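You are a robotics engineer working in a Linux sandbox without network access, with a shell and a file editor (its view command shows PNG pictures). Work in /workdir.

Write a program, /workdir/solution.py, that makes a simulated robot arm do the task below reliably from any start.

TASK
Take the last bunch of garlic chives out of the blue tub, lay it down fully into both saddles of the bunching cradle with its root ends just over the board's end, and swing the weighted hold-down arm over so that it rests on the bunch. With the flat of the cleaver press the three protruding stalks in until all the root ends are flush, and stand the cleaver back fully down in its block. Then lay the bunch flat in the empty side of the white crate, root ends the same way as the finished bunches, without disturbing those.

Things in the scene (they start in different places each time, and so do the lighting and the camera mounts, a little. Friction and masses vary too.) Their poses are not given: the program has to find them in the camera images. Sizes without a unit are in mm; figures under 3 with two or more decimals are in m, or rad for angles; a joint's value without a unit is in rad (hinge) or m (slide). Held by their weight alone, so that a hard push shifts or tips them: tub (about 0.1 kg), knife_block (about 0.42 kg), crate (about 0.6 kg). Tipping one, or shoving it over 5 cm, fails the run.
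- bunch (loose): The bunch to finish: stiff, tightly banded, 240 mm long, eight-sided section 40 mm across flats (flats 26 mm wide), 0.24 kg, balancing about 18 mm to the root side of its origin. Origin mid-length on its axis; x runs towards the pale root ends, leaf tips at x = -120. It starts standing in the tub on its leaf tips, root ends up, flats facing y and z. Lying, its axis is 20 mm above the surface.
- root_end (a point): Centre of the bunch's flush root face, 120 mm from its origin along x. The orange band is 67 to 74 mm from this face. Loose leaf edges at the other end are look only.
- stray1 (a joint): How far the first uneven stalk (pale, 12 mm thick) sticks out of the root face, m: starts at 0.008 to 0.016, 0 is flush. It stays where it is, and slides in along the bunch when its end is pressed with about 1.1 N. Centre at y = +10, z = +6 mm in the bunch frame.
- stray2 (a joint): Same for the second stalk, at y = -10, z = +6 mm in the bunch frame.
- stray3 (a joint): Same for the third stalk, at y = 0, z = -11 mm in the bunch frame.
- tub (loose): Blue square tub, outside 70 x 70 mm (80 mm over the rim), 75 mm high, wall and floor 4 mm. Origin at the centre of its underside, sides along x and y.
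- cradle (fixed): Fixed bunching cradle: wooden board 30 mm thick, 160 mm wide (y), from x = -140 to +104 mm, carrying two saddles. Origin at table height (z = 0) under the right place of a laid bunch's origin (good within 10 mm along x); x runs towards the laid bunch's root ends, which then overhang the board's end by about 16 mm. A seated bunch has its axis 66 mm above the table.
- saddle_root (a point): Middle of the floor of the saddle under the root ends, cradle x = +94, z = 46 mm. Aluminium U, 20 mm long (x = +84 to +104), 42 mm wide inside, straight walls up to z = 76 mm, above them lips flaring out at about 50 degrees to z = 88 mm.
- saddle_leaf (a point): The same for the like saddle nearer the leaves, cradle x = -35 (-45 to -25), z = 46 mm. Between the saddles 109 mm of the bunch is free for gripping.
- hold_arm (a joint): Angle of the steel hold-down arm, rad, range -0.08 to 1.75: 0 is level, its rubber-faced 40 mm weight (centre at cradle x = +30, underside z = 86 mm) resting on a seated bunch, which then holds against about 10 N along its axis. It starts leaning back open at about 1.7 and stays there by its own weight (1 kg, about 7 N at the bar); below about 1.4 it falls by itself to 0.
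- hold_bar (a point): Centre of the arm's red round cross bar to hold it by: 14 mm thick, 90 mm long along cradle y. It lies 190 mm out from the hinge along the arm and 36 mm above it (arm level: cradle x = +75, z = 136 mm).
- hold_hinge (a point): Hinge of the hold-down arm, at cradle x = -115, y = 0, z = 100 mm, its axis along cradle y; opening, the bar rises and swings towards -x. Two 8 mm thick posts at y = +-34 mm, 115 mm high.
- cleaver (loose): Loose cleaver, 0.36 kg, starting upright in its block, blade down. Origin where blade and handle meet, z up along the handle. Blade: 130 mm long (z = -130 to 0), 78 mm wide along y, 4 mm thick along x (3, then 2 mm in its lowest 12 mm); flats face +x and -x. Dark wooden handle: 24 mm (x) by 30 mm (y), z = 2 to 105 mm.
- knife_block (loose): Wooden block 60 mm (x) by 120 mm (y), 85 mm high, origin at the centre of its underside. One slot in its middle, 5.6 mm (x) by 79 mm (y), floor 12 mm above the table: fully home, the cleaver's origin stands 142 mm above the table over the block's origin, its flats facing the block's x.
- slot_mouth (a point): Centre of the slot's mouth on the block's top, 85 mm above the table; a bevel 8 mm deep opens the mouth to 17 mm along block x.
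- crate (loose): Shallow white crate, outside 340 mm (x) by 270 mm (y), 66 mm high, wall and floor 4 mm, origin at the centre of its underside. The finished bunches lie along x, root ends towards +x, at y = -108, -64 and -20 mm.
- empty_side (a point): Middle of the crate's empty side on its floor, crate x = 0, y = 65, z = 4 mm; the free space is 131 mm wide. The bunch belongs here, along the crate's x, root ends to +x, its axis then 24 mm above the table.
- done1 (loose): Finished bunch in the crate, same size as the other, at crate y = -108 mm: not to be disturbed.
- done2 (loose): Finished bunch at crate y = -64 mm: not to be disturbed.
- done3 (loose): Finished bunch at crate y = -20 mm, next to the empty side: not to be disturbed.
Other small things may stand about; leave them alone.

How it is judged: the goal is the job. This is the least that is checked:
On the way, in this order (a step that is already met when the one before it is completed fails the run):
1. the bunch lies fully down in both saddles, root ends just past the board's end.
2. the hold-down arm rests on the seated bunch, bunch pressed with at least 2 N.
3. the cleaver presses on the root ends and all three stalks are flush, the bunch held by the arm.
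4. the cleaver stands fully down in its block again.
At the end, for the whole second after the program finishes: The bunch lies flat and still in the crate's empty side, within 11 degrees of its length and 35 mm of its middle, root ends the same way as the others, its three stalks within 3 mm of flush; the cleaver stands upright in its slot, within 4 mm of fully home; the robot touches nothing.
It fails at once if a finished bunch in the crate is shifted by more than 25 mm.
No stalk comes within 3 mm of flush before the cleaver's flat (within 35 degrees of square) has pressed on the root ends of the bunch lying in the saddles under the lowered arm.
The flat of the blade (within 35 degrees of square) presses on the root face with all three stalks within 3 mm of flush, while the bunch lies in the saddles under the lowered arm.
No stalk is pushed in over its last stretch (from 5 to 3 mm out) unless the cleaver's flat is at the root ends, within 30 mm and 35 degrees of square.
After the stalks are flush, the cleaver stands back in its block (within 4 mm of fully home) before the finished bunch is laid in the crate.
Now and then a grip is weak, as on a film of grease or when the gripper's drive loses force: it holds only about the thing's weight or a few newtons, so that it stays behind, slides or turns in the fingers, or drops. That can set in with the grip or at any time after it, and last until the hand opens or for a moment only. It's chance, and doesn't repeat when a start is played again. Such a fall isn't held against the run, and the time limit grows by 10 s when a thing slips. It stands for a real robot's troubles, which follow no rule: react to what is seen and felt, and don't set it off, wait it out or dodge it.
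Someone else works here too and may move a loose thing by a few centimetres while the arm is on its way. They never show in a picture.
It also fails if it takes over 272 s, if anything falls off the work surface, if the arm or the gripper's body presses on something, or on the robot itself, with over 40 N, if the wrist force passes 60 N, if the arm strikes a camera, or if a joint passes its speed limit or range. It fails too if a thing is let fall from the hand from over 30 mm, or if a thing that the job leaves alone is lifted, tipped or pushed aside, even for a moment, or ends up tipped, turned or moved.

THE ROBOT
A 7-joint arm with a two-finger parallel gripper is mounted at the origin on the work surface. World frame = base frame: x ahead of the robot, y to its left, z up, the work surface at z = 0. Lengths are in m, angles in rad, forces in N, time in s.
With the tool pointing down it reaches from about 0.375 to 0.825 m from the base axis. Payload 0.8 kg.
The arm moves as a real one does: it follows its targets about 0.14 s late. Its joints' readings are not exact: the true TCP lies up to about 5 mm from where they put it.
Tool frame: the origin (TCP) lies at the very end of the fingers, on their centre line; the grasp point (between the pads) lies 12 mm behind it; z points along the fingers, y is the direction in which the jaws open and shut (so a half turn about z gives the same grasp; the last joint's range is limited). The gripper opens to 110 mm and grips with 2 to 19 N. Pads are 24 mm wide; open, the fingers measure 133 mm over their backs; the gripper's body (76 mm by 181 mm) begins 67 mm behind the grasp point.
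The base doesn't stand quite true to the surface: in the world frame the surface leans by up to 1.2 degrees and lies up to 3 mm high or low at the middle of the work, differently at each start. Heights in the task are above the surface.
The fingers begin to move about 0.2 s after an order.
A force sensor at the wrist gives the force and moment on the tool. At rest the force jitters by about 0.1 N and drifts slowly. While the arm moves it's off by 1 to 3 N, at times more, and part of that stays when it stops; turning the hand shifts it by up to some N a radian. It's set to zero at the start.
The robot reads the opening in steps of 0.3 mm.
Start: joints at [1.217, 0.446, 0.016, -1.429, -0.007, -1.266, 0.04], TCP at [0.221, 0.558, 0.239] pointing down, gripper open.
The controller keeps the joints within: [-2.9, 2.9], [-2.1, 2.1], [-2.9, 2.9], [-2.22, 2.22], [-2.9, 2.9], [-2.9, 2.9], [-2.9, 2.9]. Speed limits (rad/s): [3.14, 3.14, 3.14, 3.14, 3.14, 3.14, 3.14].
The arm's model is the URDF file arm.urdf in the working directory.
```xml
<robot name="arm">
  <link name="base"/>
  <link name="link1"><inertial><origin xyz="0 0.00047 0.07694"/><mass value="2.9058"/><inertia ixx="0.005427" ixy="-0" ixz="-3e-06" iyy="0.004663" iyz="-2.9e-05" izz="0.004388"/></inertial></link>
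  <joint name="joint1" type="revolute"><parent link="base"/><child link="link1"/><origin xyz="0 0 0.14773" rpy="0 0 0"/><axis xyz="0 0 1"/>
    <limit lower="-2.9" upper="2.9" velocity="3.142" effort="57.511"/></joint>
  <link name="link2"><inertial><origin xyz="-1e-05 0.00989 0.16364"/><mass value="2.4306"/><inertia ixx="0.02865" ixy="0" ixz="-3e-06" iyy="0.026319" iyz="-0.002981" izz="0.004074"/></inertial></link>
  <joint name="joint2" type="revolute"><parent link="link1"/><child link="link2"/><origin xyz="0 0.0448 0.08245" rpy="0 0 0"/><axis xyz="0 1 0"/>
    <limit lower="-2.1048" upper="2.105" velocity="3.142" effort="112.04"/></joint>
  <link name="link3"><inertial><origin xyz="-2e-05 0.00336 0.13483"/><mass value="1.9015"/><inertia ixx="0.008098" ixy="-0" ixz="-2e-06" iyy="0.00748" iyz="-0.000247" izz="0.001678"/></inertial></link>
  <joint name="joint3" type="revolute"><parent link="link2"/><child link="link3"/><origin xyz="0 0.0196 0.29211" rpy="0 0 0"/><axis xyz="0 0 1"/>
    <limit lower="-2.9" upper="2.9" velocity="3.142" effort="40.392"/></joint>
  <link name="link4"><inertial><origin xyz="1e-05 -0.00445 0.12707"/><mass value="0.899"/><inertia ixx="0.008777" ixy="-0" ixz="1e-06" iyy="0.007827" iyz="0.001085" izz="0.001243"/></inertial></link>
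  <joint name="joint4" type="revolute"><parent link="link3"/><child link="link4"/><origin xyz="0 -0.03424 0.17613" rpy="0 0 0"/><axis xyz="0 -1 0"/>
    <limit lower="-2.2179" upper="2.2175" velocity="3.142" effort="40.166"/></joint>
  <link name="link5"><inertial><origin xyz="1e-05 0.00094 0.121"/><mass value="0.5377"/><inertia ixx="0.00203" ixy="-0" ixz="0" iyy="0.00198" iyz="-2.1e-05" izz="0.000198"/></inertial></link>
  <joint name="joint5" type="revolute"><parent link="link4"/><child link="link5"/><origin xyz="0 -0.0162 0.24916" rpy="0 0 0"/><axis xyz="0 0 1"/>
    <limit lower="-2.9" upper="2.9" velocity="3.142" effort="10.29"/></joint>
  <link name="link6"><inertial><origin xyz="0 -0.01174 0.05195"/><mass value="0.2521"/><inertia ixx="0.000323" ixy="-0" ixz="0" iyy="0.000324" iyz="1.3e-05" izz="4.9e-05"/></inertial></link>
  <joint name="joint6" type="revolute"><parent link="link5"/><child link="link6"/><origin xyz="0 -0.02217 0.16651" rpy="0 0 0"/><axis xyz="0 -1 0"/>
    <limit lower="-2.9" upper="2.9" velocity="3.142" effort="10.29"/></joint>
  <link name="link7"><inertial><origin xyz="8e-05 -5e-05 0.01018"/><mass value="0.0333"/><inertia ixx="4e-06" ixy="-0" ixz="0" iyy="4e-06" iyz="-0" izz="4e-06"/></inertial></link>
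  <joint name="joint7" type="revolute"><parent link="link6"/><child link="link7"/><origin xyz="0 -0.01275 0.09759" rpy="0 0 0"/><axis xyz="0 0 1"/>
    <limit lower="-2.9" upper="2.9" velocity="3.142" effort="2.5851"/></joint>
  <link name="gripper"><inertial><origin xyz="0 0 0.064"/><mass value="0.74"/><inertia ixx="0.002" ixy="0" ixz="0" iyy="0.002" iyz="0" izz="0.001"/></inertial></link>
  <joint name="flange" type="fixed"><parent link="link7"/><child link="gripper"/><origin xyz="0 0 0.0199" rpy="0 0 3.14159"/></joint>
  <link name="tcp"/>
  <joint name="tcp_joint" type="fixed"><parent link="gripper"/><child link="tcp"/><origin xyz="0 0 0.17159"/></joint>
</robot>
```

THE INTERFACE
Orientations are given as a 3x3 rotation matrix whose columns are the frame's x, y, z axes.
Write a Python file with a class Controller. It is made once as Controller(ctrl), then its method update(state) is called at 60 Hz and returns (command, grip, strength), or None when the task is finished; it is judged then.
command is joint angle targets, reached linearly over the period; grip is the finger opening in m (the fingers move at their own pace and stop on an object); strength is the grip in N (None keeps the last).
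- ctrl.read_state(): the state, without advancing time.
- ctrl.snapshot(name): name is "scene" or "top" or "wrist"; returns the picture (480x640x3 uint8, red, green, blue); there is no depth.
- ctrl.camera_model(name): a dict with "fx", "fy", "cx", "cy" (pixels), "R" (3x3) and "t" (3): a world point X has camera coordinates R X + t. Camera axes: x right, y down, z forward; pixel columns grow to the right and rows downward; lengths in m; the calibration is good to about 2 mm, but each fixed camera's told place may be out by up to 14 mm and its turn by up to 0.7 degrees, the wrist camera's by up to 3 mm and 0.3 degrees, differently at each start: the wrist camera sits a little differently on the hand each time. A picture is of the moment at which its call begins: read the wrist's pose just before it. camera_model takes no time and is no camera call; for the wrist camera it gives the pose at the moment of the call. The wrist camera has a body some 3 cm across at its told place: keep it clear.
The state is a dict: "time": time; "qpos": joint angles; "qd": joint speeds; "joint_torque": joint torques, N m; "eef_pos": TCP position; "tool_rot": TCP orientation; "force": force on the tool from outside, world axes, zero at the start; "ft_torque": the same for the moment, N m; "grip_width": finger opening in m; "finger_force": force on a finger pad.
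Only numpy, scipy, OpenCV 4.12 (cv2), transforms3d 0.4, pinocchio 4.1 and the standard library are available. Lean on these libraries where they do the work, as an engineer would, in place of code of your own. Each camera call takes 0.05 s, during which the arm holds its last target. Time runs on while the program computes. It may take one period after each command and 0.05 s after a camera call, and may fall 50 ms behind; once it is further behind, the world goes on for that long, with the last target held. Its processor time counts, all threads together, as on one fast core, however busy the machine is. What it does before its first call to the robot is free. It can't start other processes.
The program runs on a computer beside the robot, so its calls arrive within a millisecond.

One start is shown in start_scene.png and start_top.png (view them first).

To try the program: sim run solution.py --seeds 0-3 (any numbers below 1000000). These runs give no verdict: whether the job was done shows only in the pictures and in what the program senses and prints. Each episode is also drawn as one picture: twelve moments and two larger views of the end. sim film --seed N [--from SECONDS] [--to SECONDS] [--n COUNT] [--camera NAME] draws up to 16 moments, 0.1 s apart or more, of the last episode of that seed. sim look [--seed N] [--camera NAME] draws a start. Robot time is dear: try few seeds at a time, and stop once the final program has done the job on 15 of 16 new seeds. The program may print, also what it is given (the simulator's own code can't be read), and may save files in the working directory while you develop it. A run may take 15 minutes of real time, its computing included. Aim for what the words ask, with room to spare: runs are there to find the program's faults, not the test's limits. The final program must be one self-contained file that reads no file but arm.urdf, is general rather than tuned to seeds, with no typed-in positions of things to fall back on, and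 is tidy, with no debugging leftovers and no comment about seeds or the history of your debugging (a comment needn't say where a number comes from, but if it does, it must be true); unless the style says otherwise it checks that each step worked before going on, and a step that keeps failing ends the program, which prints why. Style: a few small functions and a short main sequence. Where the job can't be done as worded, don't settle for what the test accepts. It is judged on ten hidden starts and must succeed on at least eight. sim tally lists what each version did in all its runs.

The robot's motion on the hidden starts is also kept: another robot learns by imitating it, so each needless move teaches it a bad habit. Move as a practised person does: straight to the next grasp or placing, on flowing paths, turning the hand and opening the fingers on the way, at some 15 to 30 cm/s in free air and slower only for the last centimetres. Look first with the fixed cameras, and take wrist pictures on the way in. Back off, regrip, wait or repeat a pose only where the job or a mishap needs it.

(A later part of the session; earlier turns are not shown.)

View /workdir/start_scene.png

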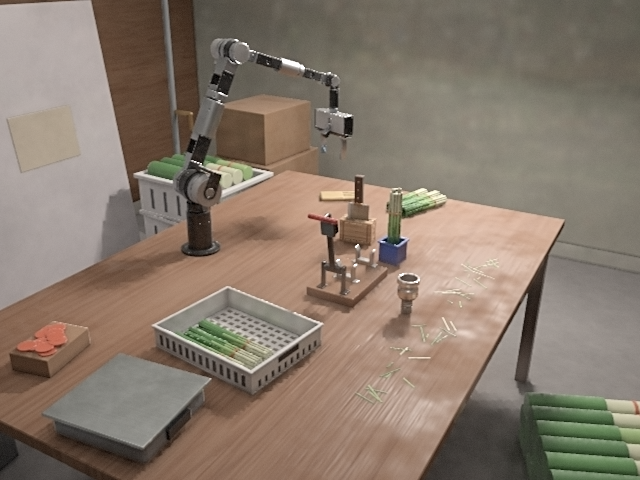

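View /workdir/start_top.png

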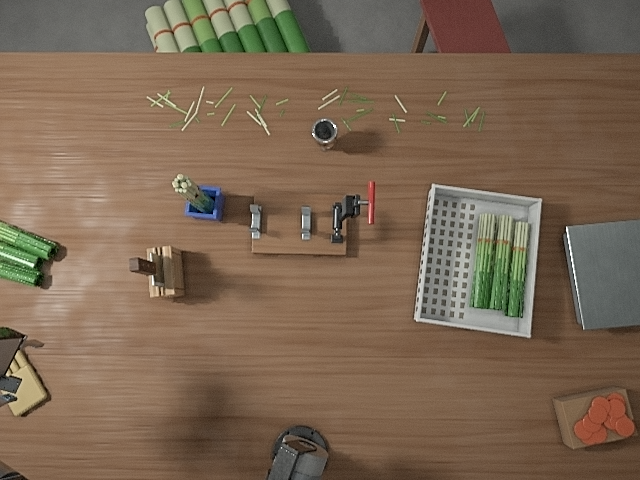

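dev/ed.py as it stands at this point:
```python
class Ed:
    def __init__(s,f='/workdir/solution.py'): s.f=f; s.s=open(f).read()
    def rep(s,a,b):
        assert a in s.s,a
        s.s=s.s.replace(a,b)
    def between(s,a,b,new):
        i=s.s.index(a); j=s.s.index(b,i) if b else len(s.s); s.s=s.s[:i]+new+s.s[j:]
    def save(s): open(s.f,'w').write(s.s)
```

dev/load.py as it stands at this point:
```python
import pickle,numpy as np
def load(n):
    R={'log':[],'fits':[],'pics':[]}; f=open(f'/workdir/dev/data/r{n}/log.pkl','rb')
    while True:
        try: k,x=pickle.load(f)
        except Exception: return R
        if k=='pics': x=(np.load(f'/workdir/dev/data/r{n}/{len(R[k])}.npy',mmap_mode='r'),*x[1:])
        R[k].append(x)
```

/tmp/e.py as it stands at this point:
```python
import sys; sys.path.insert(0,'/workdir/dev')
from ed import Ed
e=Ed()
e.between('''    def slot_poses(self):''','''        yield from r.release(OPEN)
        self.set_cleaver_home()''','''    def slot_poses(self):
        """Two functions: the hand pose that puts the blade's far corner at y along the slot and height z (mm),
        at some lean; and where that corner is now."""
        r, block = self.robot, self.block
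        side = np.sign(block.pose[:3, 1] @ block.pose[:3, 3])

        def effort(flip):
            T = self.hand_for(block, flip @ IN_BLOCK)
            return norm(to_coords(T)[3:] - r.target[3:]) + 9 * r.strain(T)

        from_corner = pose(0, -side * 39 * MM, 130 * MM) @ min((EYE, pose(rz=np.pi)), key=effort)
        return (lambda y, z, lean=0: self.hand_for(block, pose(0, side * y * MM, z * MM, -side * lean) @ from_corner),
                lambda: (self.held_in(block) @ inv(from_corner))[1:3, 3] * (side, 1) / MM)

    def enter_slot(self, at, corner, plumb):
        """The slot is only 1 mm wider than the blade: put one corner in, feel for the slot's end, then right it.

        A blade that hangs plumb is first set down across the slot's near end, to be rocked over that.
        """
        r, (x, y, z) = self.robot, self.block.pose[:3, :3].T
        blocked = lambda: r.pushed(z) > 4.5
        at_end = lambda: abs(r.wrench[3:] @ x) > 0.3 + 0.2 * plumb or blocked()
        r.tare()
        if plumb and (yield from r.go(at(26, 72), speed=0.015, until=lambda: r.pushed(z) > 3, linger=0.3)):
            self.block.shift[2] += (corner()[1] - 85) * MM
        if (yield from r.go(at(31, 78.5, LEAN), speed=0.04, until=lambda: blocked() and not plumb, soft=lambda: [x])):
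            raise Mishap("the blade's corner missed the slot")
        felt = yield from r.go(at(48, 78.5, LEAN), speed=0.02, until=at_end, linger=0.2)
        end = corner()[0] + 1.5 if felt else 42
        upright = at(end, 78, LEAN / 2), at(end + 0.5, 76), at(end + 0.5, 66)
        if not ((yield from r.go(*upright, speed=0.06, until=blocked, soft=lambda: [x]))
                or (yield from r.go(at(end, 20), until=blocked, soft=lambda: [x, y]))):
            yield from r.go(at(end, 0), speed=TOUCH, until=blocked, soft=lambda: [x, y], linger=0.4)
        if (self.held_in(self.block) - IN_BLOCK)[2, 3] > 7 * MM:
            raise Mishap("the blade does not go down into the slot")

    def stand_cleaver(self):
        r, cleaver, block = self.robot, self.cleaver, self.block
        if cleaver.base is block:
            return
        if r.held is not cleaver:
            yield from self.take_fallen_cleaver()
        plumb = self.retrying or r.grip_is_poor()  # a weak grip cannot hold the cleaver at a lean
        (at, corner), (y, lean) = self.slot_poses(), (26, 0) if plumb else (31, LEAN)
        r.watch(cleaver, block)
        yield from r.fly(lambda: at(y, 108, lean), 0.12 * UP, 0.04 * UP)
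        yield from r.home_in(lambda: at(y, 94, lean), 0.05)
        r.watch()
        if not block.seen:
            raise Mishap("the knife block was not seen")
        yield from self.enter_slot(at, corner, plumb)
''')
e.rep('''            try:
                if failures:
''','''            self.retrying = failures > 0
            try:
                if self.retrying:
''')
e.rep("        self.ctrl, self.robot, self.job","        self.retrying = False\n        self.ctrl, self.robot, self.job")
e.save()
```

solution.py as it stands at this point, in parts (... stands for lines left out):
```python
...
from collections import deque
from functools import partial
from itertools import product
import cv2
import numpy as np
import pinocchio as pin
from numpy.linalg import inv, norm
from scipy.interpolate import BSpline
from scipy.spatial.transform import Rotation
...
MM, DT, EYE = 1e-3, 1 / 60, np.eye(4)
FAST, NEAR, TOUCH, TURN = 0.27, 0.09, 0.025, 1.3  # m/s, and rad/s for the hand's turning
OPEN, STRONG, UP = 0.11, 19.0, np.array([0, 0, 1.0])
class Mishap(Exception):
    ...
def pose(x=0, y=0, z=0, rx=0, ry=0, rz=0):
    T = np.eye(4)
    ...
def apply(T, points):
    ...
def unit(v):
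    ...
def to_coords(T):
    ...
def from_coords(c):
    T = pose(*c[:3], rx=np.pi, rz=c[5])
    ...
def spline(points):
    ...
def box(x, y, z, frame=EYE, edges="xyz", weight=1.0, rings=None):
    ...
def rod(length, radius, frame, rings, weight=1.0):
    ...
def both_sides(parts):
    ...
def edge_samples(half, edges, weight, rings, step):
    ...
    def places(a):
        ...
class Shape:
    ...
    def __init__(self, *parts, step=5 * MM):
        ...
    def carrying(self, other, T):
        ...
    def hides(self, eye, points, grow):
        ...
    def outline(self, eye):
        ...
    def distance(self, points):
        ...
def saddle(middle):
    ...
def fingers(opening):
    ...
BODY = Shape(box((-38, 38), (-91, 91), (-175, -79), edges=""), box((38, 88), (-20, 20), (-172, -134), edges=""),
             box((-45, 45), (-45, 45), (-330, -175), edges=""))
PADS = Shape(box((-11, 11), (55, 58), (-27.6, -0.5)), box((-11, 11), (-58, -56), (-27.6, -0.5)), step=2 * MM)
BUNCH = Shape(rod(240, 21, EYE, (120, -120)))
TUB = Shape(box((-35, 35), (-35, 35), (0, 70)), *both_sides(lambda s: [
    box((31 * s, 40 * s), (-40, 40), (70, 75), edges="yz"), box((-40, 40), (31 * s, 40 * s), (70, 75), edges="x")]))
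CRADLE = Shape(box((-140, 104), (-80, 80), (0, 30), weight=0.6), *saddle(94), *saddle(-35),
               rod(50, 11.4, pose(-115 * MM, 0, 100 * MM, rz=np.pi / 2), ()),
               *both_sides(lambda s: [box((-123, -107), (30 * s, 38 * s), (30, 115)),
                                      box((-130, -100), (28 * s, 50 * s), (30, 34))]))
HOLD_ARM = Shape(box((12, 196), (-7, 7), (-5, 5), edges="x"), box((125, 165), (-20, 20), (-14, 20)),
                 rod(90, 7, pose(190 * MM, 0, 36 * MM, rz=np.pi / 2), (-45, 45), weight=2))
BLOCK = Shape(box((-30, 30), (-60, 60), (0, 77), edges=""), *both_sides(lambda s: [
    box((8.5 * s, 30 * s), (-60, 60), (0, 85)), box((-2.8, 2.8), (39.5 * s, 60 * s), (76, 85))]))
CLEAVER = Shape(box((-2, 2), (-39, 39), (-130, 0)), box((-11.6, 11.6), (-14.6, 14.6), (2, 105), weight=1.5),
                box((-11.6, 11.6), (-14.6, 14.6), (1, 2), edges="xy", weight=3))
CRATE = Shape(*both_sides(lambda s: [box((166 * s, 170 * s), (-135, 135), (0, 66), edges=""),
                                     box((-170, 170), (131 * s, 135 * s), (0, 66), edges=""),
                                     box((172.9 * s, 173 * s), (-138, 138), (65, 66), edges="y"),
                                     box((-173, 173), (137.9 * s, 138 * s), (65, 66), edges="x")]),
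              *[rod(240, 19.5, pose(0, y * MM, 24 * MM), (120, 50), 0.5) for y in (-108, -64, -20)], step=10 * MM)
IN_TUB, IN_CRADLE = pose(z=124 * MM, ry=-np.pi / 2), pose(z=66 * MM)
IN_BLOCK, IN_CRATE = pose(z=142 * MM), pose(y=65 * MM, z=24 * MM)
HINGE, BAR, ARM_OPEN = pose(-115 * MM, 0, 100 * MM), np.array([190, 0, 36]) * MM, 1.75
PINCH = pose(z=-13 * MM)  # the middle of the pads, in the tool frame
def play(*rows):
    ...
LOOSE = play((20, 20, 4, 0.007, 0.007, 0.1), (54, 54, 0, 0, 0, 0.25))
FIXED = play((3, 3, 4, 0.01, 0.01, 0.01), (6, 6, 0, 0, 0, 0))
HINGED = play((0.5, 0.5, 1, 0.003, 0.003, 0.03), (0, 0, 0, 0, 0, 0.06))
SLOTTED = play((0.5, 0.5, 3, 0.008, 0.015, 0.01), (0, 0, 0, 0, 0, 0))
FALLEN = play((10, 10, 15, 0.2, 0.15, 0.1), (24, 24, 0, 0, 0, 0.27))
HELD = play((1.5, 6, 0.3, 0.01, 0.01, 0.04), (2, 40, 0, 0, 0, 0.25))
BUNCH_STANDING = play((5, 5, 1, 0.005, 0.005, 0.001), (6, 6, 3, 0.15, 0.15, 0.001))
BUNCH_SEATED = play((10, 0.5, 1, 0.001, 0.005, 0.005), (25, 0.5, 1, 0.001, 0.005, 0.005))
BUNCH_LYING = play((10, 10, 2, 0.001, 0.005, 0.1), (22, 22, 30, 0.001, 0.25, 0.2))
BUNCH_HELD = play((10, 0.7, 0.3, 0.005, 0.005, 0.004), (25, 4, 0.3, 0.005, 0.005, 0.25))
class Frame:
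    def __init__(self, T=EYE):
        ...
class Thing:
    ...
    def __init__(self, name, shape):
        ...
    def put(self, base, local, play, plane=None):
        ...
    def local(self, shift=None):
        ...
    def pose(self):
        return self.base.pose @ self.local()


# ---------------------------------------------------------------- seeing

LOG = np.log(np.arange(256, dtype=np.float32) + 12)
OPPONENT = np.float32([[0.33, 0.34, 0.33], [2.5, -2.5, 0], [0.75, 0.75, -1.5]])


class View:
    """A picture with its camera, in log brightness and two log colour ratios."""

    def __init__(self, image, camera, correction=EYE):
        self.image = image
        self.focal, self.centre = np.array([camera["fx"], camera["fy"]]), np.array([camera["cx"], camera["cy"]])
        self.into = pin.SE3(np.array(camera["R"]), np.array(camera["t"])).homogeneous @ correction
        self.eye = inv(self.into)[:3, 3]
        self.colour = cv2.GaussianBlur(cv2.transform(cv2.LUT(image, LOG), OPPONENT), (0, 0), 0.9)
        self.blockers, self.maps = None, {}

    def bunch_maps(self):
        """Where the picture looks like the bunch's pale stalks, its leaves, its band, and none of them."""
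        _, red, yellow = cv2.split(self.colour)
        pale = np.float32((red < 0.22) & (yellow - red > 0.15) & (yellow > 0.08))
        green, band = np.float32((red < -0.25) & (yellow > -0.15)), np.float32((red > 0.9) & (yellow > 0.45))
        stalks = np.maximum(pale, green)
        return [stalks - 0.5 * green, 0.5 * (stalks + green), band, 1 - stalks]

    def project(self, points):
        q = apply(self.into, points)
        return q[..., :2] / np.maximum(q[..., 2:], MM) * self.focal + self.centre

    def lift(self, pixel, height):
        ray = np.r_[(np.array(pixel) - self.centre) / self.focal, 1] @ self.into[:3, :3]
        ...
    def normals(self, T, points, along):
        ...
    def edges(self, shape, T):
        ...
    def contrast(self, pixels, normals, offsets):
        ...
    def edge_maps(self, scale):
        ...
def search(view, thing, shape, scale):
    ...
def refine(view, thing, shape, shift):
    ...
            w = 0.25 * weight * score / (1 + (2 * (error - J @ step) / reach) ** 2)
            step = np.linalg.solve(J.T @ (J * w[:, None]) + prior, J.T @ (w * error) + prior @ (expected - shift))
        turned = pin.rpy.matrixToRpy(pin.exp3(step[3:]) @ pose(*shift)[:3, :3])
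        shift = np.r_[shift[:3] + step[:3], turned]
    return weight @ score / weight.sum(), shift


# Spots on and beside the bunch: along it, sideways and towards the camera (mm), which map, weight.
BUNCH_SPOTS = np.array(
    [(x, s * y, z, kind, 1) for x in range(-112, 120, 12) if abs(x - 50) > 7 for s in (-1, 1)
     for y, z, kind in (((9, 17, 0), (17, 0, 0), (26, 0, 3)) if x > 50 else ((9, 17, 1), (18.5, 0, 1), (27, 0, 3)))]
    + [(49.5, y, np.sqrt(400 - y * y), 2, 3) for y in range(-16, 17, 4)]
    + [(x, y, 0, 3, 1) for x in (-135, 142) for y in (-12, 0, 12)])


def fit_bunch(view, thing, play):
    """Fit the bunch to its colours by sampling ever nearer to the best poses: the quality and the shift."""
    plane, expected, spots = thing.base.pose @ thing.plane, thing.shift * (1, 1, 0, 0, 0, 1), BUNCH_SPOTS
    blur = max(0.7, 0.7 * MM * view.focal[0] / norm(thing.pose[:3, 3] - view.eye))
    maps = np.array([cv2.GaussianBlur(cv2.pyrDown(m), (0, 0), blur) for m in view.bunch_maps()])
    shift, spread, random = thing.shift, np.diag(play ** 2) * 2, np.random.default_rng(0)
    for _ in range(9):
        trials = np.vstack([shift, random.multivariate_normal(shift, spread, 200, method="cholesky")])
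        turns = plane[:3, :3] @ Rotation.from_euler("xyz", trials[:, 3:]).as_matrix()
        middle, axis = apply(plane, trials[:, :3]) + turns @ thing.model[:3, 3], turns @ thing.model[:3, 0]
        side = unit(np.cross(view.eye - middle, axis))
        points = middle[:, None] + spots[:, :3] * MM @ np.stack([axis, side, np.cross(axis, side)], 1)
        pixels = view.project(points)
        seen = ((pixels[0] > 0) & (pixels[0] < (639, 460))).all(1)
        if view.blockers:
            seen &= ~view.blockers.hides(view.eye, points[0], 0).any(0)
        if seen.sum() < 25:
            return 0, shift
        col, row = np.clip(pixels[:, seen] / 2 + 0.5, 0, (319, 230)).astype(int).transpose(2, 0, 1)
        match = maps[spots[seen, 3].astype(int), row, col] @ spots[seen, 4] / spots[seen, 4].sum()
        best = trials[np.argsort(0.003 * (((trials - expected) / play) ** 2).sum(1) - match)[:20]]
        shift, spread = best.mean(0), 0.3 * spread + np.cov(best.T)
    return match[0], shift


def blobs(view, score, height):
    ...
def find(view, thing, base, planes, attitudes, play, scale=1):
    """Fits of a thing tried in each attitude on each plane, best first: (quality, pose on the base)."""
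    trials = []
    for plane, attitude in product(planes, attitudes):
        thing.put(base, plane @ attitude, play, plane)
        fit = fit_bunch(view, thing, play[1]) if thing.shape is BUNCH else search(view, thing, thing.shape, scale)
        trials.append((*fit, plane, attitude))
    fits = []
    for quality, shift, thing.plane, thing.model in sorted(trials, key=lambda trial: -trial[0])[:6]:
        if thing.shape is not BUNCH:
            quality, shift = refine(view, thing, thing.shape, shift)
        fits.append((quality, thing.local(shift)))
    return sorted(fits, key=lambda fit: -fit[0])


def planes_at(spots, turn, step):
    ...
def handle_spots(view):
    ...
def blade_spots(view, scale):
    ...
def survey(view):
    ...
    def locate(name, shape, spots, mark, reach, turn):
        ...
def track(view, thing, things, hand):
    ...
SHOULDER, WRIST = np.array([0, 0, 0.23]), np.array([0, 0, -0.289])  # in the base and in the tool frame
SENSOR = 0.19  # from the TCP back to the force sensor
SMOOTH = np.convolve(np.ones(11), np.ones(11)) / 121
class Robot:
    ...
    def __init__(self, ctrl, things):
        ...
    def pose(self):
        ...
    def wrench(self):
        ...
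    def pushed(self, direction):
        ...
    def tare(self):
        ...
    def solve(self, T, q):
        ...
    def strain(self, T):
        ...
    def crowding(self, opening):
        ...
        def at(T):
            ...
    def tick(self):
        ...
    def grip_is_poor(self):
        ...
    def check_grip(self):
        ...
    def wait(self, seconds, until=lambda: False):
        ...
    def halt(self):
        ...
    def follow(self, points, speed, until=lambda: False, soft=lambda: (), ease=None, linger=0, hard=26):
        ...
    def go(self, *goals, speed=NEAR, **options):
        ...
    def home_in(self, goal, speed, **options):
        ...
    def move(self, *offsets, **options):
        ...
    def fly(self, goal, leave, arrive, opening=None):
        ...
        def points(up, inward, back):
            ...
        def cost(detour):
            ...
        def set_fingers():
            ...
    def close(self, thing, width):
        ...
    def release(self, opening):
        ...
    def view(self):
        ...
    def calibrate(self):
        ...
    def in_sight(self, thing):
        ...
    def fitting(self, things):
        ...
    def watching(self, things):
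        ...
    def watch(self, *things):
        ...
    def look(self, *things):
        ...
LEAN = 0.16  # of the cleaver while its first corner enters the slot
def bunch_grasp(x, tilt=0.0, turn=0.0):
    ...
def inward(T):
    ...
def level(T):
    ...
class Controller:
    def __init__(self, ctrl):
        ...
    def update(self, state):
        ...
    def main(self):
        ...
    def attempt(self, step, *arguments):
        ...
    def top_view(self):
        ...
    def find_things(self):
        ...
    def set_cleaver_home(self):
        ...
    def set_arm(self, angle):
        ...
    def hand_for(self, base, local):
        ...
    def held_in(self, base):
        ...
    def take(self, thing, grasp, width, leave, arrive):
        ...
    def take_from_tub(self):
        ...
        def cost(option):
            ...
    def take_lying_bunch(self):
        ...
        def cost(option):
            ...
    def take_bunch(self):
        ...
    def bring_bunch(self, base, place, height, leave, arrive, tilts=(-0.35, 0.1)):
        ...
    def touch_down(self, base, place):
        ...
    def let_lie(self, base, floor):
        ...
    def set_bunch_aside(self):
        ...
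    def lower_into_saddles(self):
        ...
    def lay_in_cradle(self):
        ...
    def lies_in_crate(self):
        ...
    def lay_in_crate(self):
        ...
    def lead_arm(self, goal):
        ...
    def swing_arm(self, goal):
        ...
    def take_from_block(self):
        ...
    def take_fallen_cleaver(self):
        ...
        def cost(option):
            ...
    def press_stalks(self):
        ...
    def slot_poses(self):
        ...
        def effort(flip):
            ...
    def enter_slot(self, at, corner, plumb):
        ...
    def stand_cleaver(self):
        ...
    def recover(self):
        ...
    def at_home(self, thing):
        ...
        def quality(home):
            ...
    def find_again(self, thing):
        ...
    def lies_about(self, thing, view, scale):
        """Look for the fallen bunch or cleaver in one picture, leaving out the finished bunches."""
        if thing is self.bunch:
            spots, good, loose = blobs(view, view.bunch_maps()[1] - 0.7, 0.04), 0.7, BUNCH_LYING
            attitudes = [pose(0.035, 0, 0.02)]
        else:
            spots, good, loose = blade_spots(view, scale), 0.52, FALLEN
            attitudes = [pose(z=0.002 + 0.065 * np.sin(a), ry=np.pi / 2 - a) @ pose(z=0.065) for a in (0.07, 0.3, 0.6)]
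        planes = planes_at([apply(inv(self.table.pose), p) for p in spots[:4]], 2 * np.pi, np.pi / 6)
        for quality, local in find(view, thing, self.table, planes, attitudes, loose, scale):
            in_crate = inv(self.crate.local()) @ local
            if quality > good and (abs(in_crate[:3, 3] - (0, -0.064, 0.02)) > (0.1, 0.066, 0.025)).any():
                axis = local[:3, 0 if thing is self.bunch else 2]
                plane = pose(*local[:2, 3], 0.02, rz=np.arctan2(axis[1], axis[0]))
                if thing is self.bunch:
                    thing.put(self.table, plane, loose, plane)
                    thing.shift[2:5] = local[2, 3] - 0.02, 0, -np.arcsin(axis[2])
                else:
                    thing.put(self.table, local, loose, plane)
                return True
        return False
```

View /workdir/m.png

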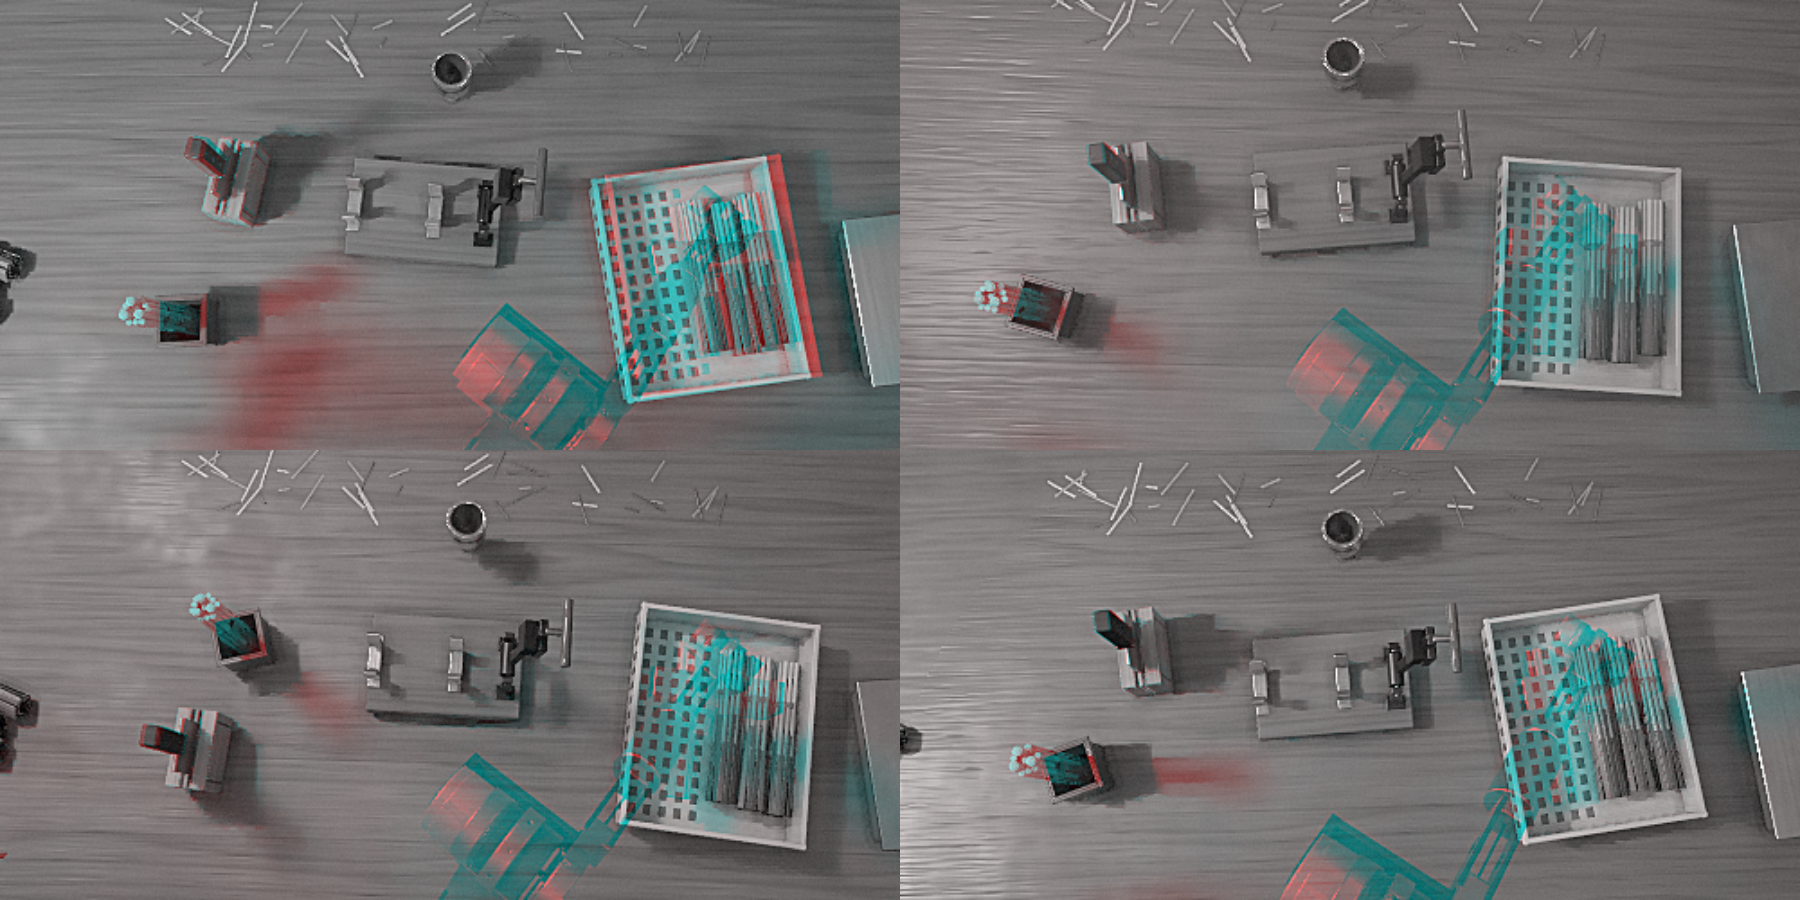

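```bash
cd /workdir && sim film --seed 1000 --from 34.5 --to 42 --n 16 --camera top; sim film --seed 1000 --from 37.5 --to 43.9 --n 9 --camera wrist
```

View /workdir/pics/part_7_1000.png

View /workdir/pics/part_8_1000.png

```text
picture: /workdir/pics/part_7_1000.png
picture: /workdir/pics/part_8_1000.png
```

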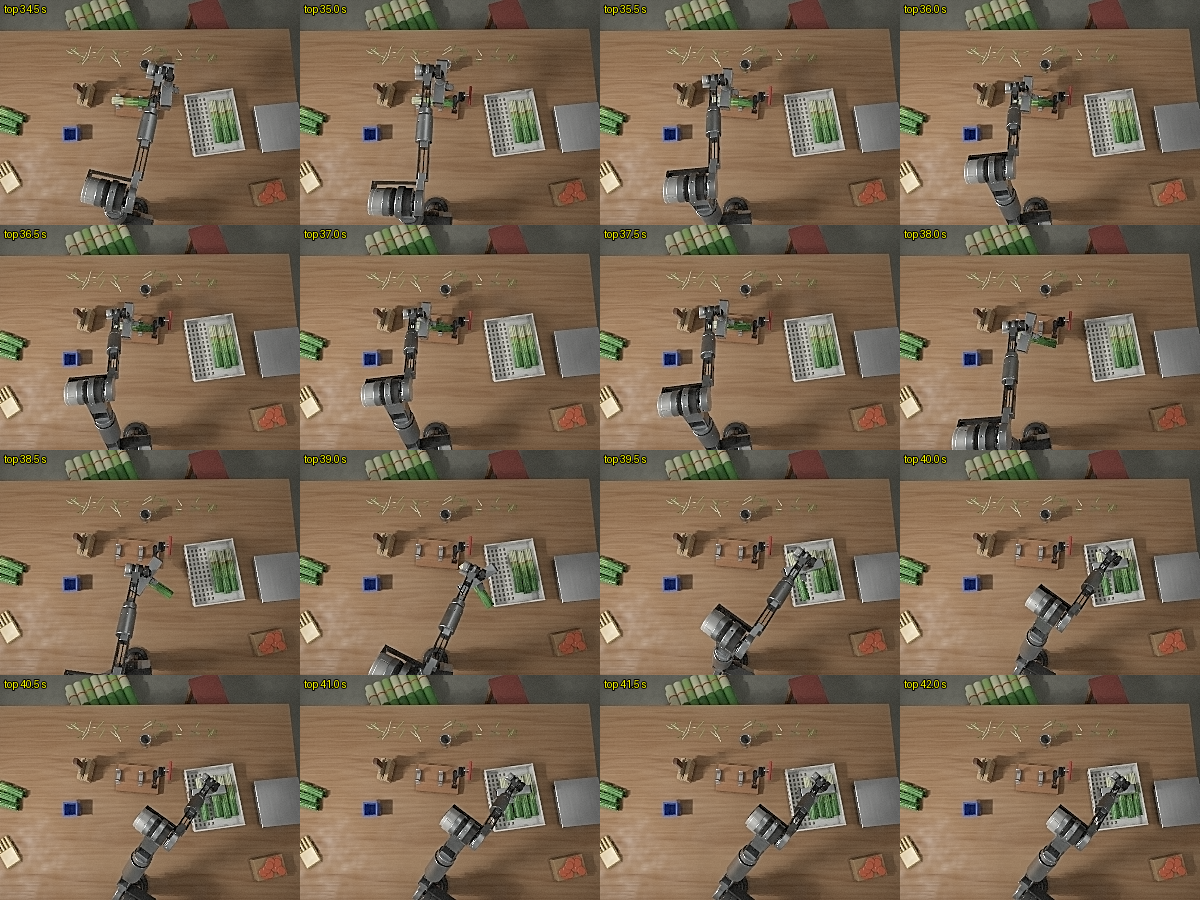

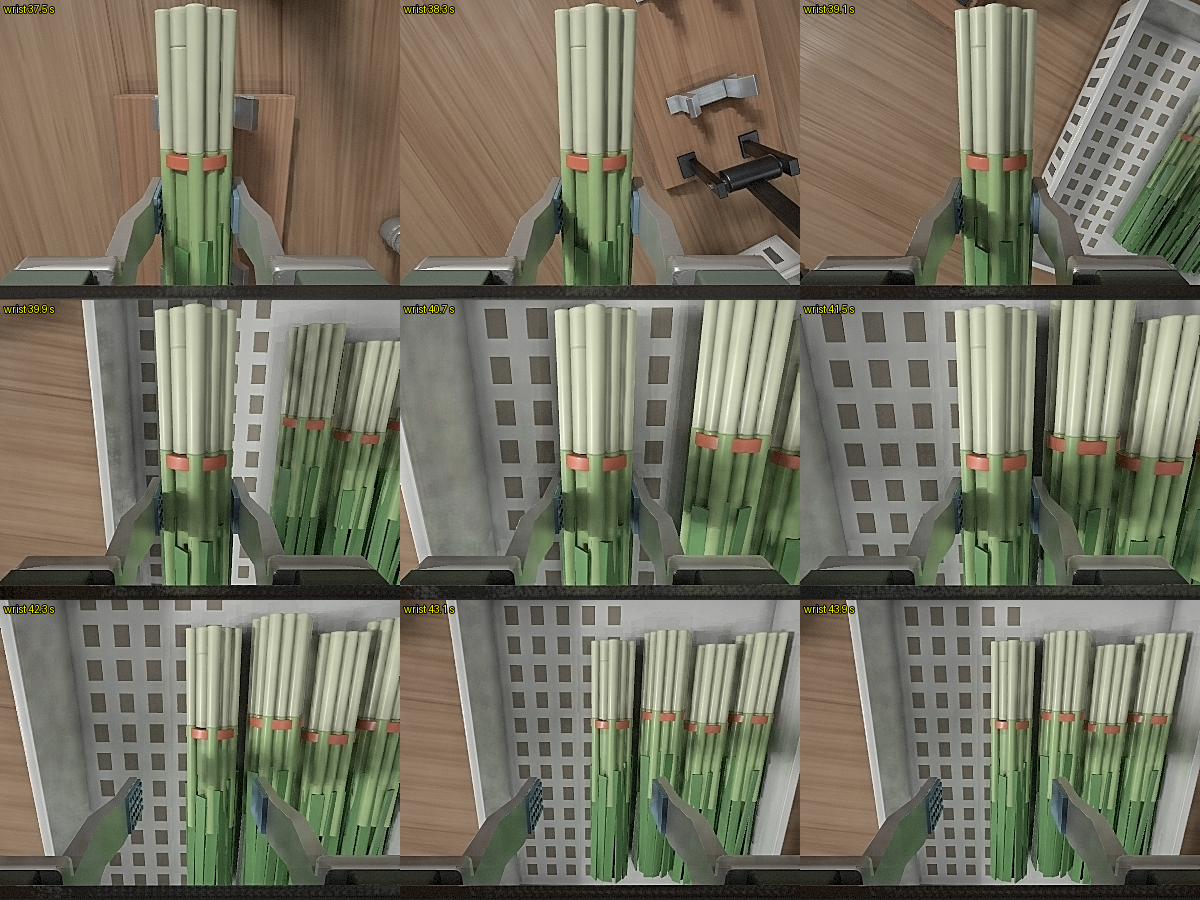

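```bash
cd /workdir && cp solution.py dev/v3.py && cat > /tmp/e.py <<'EOF'
import sys; sys.path.insert(0,'/workdir/dev')
from ed import Ed
e=Ed()
e.between('    def bunch_maps(self):','    def project','''    def colour_maps(self):
        """Where the picture shows each of the kinds of colour."""
        _, red, yellow = cv2.split(self.colour)
        pale = np.float32((red < 0.22) & (yellow - red > 0.15) & (yellow > 0.08))
        green, band = np.float32((red < -0.25) & (yellow > -0.15)), np.float32((red > 0.9) & (yellow > 0.45))
        stalks, wood = np.maximum(pale, green), np.float32(red > 0.25)
        return [stalks - 0.5 * green, 0.5 * (stalks + green), band, 1 - stalks, wood, 1 - np.maximum(stalks, wood)]

''')
e.rep("view.bunch_maps()[1]","view.colour_maps()[GREEN]")
e.rep("OPPONENT = ","PALE, GREEN, BAND, NO_STALKS, WOOD, GREY = range(6)\nOPPONENT = ")
e.between('# Spots on and beside the bunch','def blobs','''def stalk_colour(x):
    return PALE if x > 50 else GREEN


# Spots of known colour: x, y, z (mm), kind, weight. The bunch's are laid out with z towards the camera.
SPOTS = {
    BUNCH: np.array(
        [(x, s * y, z, kind, 1) for x in range(-112, 120, 12) if abs(x - 50) > 7 for s in (-1, 1)
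         for y, z, kind in ((9, 17, stalk_colour(x)), (17 if x > 50 else 18.5, 0, stalk_colour(x)),
                            (26 if x > 50 else 27, 0, NO_STALKS))]
        + [(49.5, y, np.sqrt(400 - y * y), BAND, 3) for y in range(-16, 17, 4)]
        + [(x, y, 0, NO_STALKS, 1) for x in (-135, 142) for y in (-12, 0, 12)]),
    CRATE: np.array(
        [(x, y, 38, stalk_colour(x), 1) for x in range(-100, 110, 26) for y in (-108, -64, -31, -20, -9)]
        + [(x, y, 14, NO_STALKS, 1) for x in range(-100, 110, 26) for y in (9, 22, 45, 85)]
        + [(x, y, 30, NO_STALKS, 1) for x in (-135, 135) for y in (-108, -64, -20)]
        + [(x, s * y, 66, kind, 1) for x in range(-160, 161, 40) for s in (-1, 1)
           for y, kind in ((134, GREY), (143, WOOD), (160, WOOD))]
        + [(s * x, y, 66, kind, 1) for y in range(-120, 121, 40) for s in (-1, 1)
           for x, kind in ((169, GREY), (178, WOOD), (195, WOOD))])}


def fit_colours(view, thing, play):
    """Fit a thing to its colours by sampling ever nearer to the best poses: the quality and the shift."""
    plane, expected, spots = thing.base.pose @ thing.plane, thing.shift * (1, 1, 0, 0, 0, 1), SPOTS[thing.shape]
    blur = max(0.7, 0.7 * MM * view.focal[0] / norm(thing.pose[:3, 3] - view.eye))
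    maps = np.array([cv2.GaussianBlur(cv2.pyrDown(m), (0, 0), blur) for m in view.colour_maps()])
    shift, spread, random = thing.shift, np.diag(play ** 2) * 2, np.random.default_rng(0)
    for _ in range(9):
        trials = np.vstack([shift, random.multivariate_normal(shift, spread, 200, method="cholesky")])
        turns = plane[:3, :3] @ Rotation.from_euler("xyz", trials[:, 3:]).as_matrix()
        middle, axis, side = (turns @ thing.model[:3, i] for i in (3, 0, 1))
        middle = middle + apply(plane, trials[:, :3])
        if thing.shape is BUNCH:
            side = unit(np.cross(view.eye - middle, axis))
        points = middle[:, None] + spots[:, :3] * MM @ np.stack([axis, side, np.cross(axis, side)], 1)
        pixels = view.project(points)
        seen = ((pixels[0] > 0) & (pixels[0] < (639, 460))).all(1)
        if view.blockers:
            seen &= ~view.blockers.hides(view.eye, points[0], 0).any(0)
        if seen.sum() < 25:
            return 0, shift
        col, row = np.clip(pixels[:, seen] / 2 + 0.5, 0, (319, 230)).astype(int).transpose(2, 0, 1)
        match = maps[spots[seen, 3].astype(int), row, col] @ spots[seen, 4] / spots[seen, 4].sum()
        best = trials[np.argsort(0.003 * (((trials - expected) / play) ** 2).sum(1) - match)[:20]]
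        shift, spread = best.mean(0), 0.3 * spread + np.cov(best.T)
    return match[0], shift


''')
e.rep("fit_bunch(","fit_colours(")
e.save()
EOF
python3 /tmp/e.py; cat > dev/t22.py <<'EOF'
import sys; sys.path[:0]=['.','dev']
import solution as S; from solution import *; from load import load; import time
np.set_printoptions(suppress=True,linewidth=220,precision=1)
rng=np.random.default_rng(0); P=play((20,20,2,.004,.004,.07))[0]; E=[];T=[]
for s in (1,2,3,5,8,9,10,12,13):
    R=load(s); fs=[f for f in R['fits'] if f['name']=='crate' and f['t']>30]; V=[]
    for f in fs:
        im,cam,ar,t=R['pics'][f['pic']]; v=View(im,cam,*ar); v.blockers=Shape(); v.blockers.into,v.blockers.half=f['blockers']; V.append((v,f))
    T0=[f['pose'] for f in fs if f['q']>.3][-1]; print('seed',s)
    for v,f in V[-8:]:
        o=[]
        for k in range(7):
            a=rng.uniform(0,6.28); r=rng.uniform(.025,.04)*(k>0); th=Thing('x',CRATE)
            th.put(Frame(),T0@pose(r*np.cos(a),r*np.sin(a),rz=rng.uniform(-.1,.1)*(k>0)),LOOSE)
            t0=time.time(); q,sh=fit_colours(v,th,P); T.append(time.time()-t0); L=inv(T0@IN_CRATE)@th.local(sh)@IN_CRATE; o.append((q*100,*L[:2,3]*1000,L[1,0]*57.3))
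        o=np.array(o)
        if o[:,0].max()>0: print('  t%.1f edgeq %.2f'%(f['t'],f['q']),'unmoved',o[0],'moved: q',o[1:,0].round(),'x',o[1:,1].round(),'y',o[1:,2].round())
print(np.percentile(T,[50,100])*1000)
EOF
python3 dev/t22.py
```

```text
seed 1
  t39.7 edgeq 0.37 unmoved [99.2 -2.2 24.3  1. ] moved: q [99. 99. 99. 99. 99. 99.] x [-0.  1. -2. -4. -0. -4.] y [24. 24. 24. 24. 24. 24.]
  t40.1 edgeq 0.40 unmoved [97.5  0.5  8.6  0.1] moved: q [98. 99. 98. 98. 99. 98.] x [ 3. -2. -1. -6. -1. -5.] y [10.  8.  9.  5.  8.  6.]
  t40.5 edgeq 0.34 unmoved [97.6 -1.3  1.7  0.4] moved: q [98. 95. 98. 96. 96. 99.] x [-1. 11. -2.  1.  8.  2.] y [ 1.  6.  1.  5.  7. -2.]
  t40.9 edgeq 0.37 unmoved [97.1  4.6  2.8 -0.8] moved: q [98. 98. 96. 98. 97. 98.] x [5. 7. 5. 7. 4. 6.] y [3. 4. 0. 4. 2. 4.]
  t41.3 edgeq 0.36 unmoved [97.8  4.1 -0.3 -0. ] moved: q [98. 98. 98. 98. 98. 98.] x [4. 4. 4. 4. 5. 5.] y [-0. -0. -0. -0.  0.  0.]
  t43.4 edgeq 0.44 unmoved [85.5  9.7  5.1 -1.2] moved: q [85. 86. 86. 86. 86. 86.] x [10.  8. 10. 10.  7.  8.] y [5. 5. 5. 5. 5. 5.]
seed 2
  t39.4 edgeq 0.37 unmoved [90.9  1.3 22.4 -2. ] moved: q [92. 90. 93. 91. 93. 91.] x [ 7.  3.  7. -1.  6.  4.] y [20. 17. 19. 24. 20. 15.]
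  t39.8 edgeq 0.38 unmoved [96.  -5.1  9.6  0.8] moved: q [96. 96. 96. 95. 96. 96.] x [-5. -5. -5. -6. -5. -6.] y [10.  9. 10.  9.  9.  9.]
  t40.1 edgeq 0.36 unmoved [97.9 -3.4  3.9 -0.4] moved: q [98. 98. 98. 98. 98. 98.] x [-3. -4. -4. -4. -2. -3.] y [3. 3. 4. 4. 3. 2.]
  t40.5 edgeq 0.30 unmoved [98.   0.4  3.3 -0.3] moved: q [98. 98. 98. 98. 98. 98.] x [-0. -0. -0. -1. -0.  1.] y [3. 4. 3. 3. 3. 3.]
  t41.0 edgeq 0.37 unmoved [99.9  2.7  1.1 -1.1] moved: q [ 97. 100. 100. 100. 100. 100.] x [ 3.  7. -1. -3.  3.  1.] y [-2.  2. -1. -1.  2.  0.]
  t43.5 edgeq 0.43 unmoved [85.9  6.1  5.7 -2.6] moved: q [75. 86. 85. 87. 86. 86.] x [ 5.  1.  6.  0. 11.  5.] y [84.  5.  6.  4.  7.  6.]
seed 3
  t38.1 edgeq -1.00 unmoved [0. 0. 0. 0.] moved: q [ 0. 96.  0. 91. 90.  0.] x [ 15.  -6. -31.  25.   9.  -2.] y [-30.  40. -14.  39.  39. -26.]
  t38.5 edgeq 0.43 unmoved [95.   1.2 22.  -0.5] moved: q [95. 91. 95. 95. 95. 94.] x [ 2.  4. -0.  3.  3.  3.] y [22. 18. 22. 21. 21. 21.]
  t38.9 edgeq 0.41 unmoved [96.  -5.5  6.   0.6] moved: q [96. 96. 96. 96. 96. 96.] x [-5. -5. -6. -6. -5. -5.] y [6. 7. 6. 6. 6. 6.]
  t39.3 edgeq 0.38 unmoved [97.5 -3.3  2.4 -0.2] moved: q [98. 98. 97. 98. 98. 98.] x [-3. -3. -3. -3. -3. -3.] y [2. 1. 2. 2. 2. 2.]
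  t39.7 edgeq 0.34 unmoved [99.2 -2.7  2.4  0.6] moved: q [99. 99. 98. 99. 99. 99.] x [-3. -3. -3. -3. -3. -3.] y [2. 2. 2. 2. 2. 2.]
  t40.1 edgeq 0.42 unmoved [100.    4.7   0.4   0.1] moved: q [100. 100. 100. 100. 100. 100.] x [5. 3. 8. 5. 4. 2.] y [1. 1. 2. 0. 2. 1.]
  t42.4 edgeq 0.47 unmoved [85.5 12.7  7.4 -3.2] moved: q [86. 86. 85. 75. 85. 86.] x [12. 13. 12.  2. 13. 13.] y [ 7.  8.  7. 83.  8.  7.]
seed 5
  t44.2 edgeq 0.37 unmoved [98.8 24.3 29.  -0.6] moved: q [100.  99.  97.  98.  98.  98.] x [-18.  25.   1.  34.  23.  34.] y [29. 28. 29. 28. 29. 28.]
  t44.6 edgeq 0.47 unmoved [100.    3.1   7.7  -0.7] moved: q [100. 100. 100. 100. 100. 100.] x [4. 3. 4. 2. 2. 2.] y [ 9. 11.  8.  7.  7.  8.]
  t45.0 edgeq 0.39 unmoved [100.    6.1   0.1   0.7] moved: q [100. 100. 100. 100. 100. 100.] x [5. 7. 8. 5. 8. 6.] y [ 1. -0. -1. -0. -1.  1.]
  t47.4 edgeq 0.45 unmoved [84.3  8.6  7.1 -1.8] moved: q [87. 86. 84. 85. 84. 84.] x [19. 19.  6.  3.  7.  4.] y [3. 3. 7. 5. 8. 7.]
seed 8
  t44.3 edgeq 0.33 unmoved [97.9  7.5 35.8  0. ] moved: q [98. 97. 98. 98. 98. 98.] x [  8. -13.  12.   9.   7.   9.] y [36. 35. 36. 36. 36. 36.]
  t44.7 edgeq 0.44 unmoved [96.1  7.4 23.  -1.7] moved: q [96. 96. 97. 96. 96. 96.] x [ 8.  8. -2.  8.  2.  4.] y [23. 22. 17. 23. 19. 21.]
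  t45.1 edgeq 0.37 unmoved [93.6 11.8 19.5 -3.2] moved: q [97. 94. 94. 94. 97. 93.] x [ 6. 12. 15. 10.  9. 12.] y [13. 20. 17. 21. 11. 19.]
  t45.5 edgeq 0.25 unmoved [100.    8.1  11.4  -0.2] moved: q [100. 100. 100. 100. 100. 100.] x [ 6.  8.  7.  9. 12.  7.] y [11. 10. 12. 12. 12. 12.]
  t47.6 edgeq 0.40 unmoved [83.9 12.7 14.5 -1.3] moved: q [81. 80. 84. 84. 80. 84.] x [10.  9. 13. 13.  9. 12.] y [83. 83. 14. 14. 83. 14.]
seed 9
  t46.3 edgeq 0.27 unmoved [97.   5.1 -0.4 -0.5] moved: q [97. 97. 97. 97. 97. 97.] x [4. 5. 5. 5. 6. 5.] y [ 0. -0. -1. -1. -0. -0.]
  t48.2 edgeq 0.45 unmoved [97.5 -2.1 -0.3  0.2] moved: q [98. 97. 98. 98. 97. 97.] x [-2. -2. -2. -2. -2. -2.] y [-0. -0. -0. -0. -0. -0.]
  t54.8 edgeq -1.00 unmoved [100.   -2.1   2.5   0. ] moved: q [100. 100. 100. 100. 100. 100.] x [-3. -5.  1. -4. -3. -5.] y [ 2. 11.  1. 14.  0.  9.]
  t55.2 edgeq 0.27 unmoved [97.3 12.7  4.3 -3.8] moved: q [95. 96. 99. 96. 99. 98.] x [12. 12. 10. 13.  9. 11.] y [3. 4. 4. 4. 3. 4.]
  t55.6 edgeq 0.32 unmoved [100.   10.5  -0.6   0.6] moved: q [100. 100. 100. 100. 100. 100.] x [12.  8.  8.  8. 12. 12.] y [-0. -2. -2. -2. -1.  0.]
  t58.0 edgeq 0.40 unmoved [87.4 19.   6.4 -2.9] moved: q [87. 87. 86. 87. 87. 86.] x [19. 19. 19. 19. 19. 19.] y [6. 7. 6. 6. 6. 6.]
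seed 10
  t41.5 edgeq 0.34 unmoved [99.2 32.8 31.6  1.1] moved: q [ 99. 100. 100. 100. 100. 100.] x [36. 10.  7. 36.  7. 38.] y [32. 32. 31. 32. 31. 32.]
  t41.9 edgeq 0.22 unmoved [100.    3.6  10.    1. ] moved: q [100. 100. 100. 100. 100. 100.] x [3. 6. 5. 8. 3. 2.] y [10. 11. 11. 11.  9.  9.]
  t42.3 edgeq 0.24 unmoved [99.6  9.8  0.1 -0.1] moved: q [100. 100. 100. 100. 100. 100.] x [11. 10.  5. 10. 11.  6.] y [ 0. -0.  1.  0. -0. -0.]
  t42.7 edgeq 0.36 unmoved [99.9 10.  -1.5  0.4] moved: q [100. 100. 100. 100. 100. 100.] x [ 9. 10.  9. 12. 12.  9.] y [-1. -2. -2. -1. -1. -2.]
  t45.2 edgeq 0.40 unmoved [80.6  6.2 67.9  1.7] moved: q [88. 89. 88. 88. 78. 88.] x [6. 7. 7. 7. 4. 7.] y [-1. -1. -1. -1. 68. -1.]
seed 12
  t43.9 edgeq 0.31 unmoved [87.  13.  22.8 -2.1] moved: q [88. 87. 85. 87. 87. 87.] x [13. 13. 18. 13. 14. 13.] y [23. 23. 23. 24. 22. 23.]
  t44.3 edgeq 0.57 unmoved [92.  -0.5 20.9 -0.2] moved: q [92. 92. 92. 92. 92. 92.] x [-1. -0. -0. -0. -1. -1.] y [21. 20. 21. 21. 20. 21.]
  t44.7 edgeq 0.55 unmoved [96.  -0.2  0.9 -1. ] moved: q [96. 95. 96. 96. 96. 96.] x [-0. -4. -0.  0. -4. -4.] y [0. 5. 1. 1. 6. 6.]
  t45.1 edgeq 0.51 unmoved [97.4 -2.5  2.  -0.6] moved: q [97. 97. 97. 97. 97. 97.] x [-2. -2. -1. -2. -3. -2.] y [2. 2. 2. 2. 2. 2.]
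  t45.5 edgeq 0.47 unmoved [98.2  3.2  4.   0.5] moved: q [97. 97. 98. 97. 98. 97.] x [4. 4. 3. 4. 3. 4.] y [4. 4. 4. 4. 4. 4.]
  t45.8 edgeq 0.43 unmoved [99.4  6.9  7.  -0.3] moved: q [99. 99. 99. 99. 99. 99.] x [8. 8. 6. 5. 8. 9.] y [8. 7. 7. 7. 8. 9.]
  t47.9 edgeq 0.48 unmoved [86.6 10.5  8.  -1.5] moved: q [87. 87. 86. 86. 86. 60.] x [11. 11.  9. 11. 10.  7.] y [ 9.  9.  8.  8.  9. 82.]
seed 13
  t47.5 edgeq -1.00 unmoved [ 0. -0.  0.  0.] moved: q [ 0.  0.  0. 96. 97.  0.] x [-44.  22.  23. -28.  50.  33.] y [ -1.  -9. -30.  49.  49. -18.]
  t47.9 edgeq 0.47 unmoved [97.4  2.  25.8 -0.3] moved: q [93. 93. 94. 96. 94. 93.] x [13. 12. 27.  3. 26.  8.] y [25. 25. 25. 25. 25. 25.]
  t48.3 edgeq 0.46 unmoved [99.9  0.6  6.9  0.3] moved: q [100. 100. 100. 100. 100. 100.] x [0. 1. 2. 1. 1. 1.] y [ 8.  9. 10.  6. 10.  7.]
  t48.7 edgeq 0.47 unmoved [99.9  0.5  7.   0.2] moved: q [100. 100. 100. 100. 100. 100.] x [-0.  0.  0.  1.  1. -0.] y [7. 7. 7. 8. 7. 7.]
  t51.7 edgeq 0.43 unmoved [91.5 -0.7  7.9  0.2] moved: q [72. 91. 91. 91. 92. 91.] x [ 3. -0.  0. -1. -1. -1.] y [84.  8.  9.  8.  8.  8.]
[25.  34.1]
```

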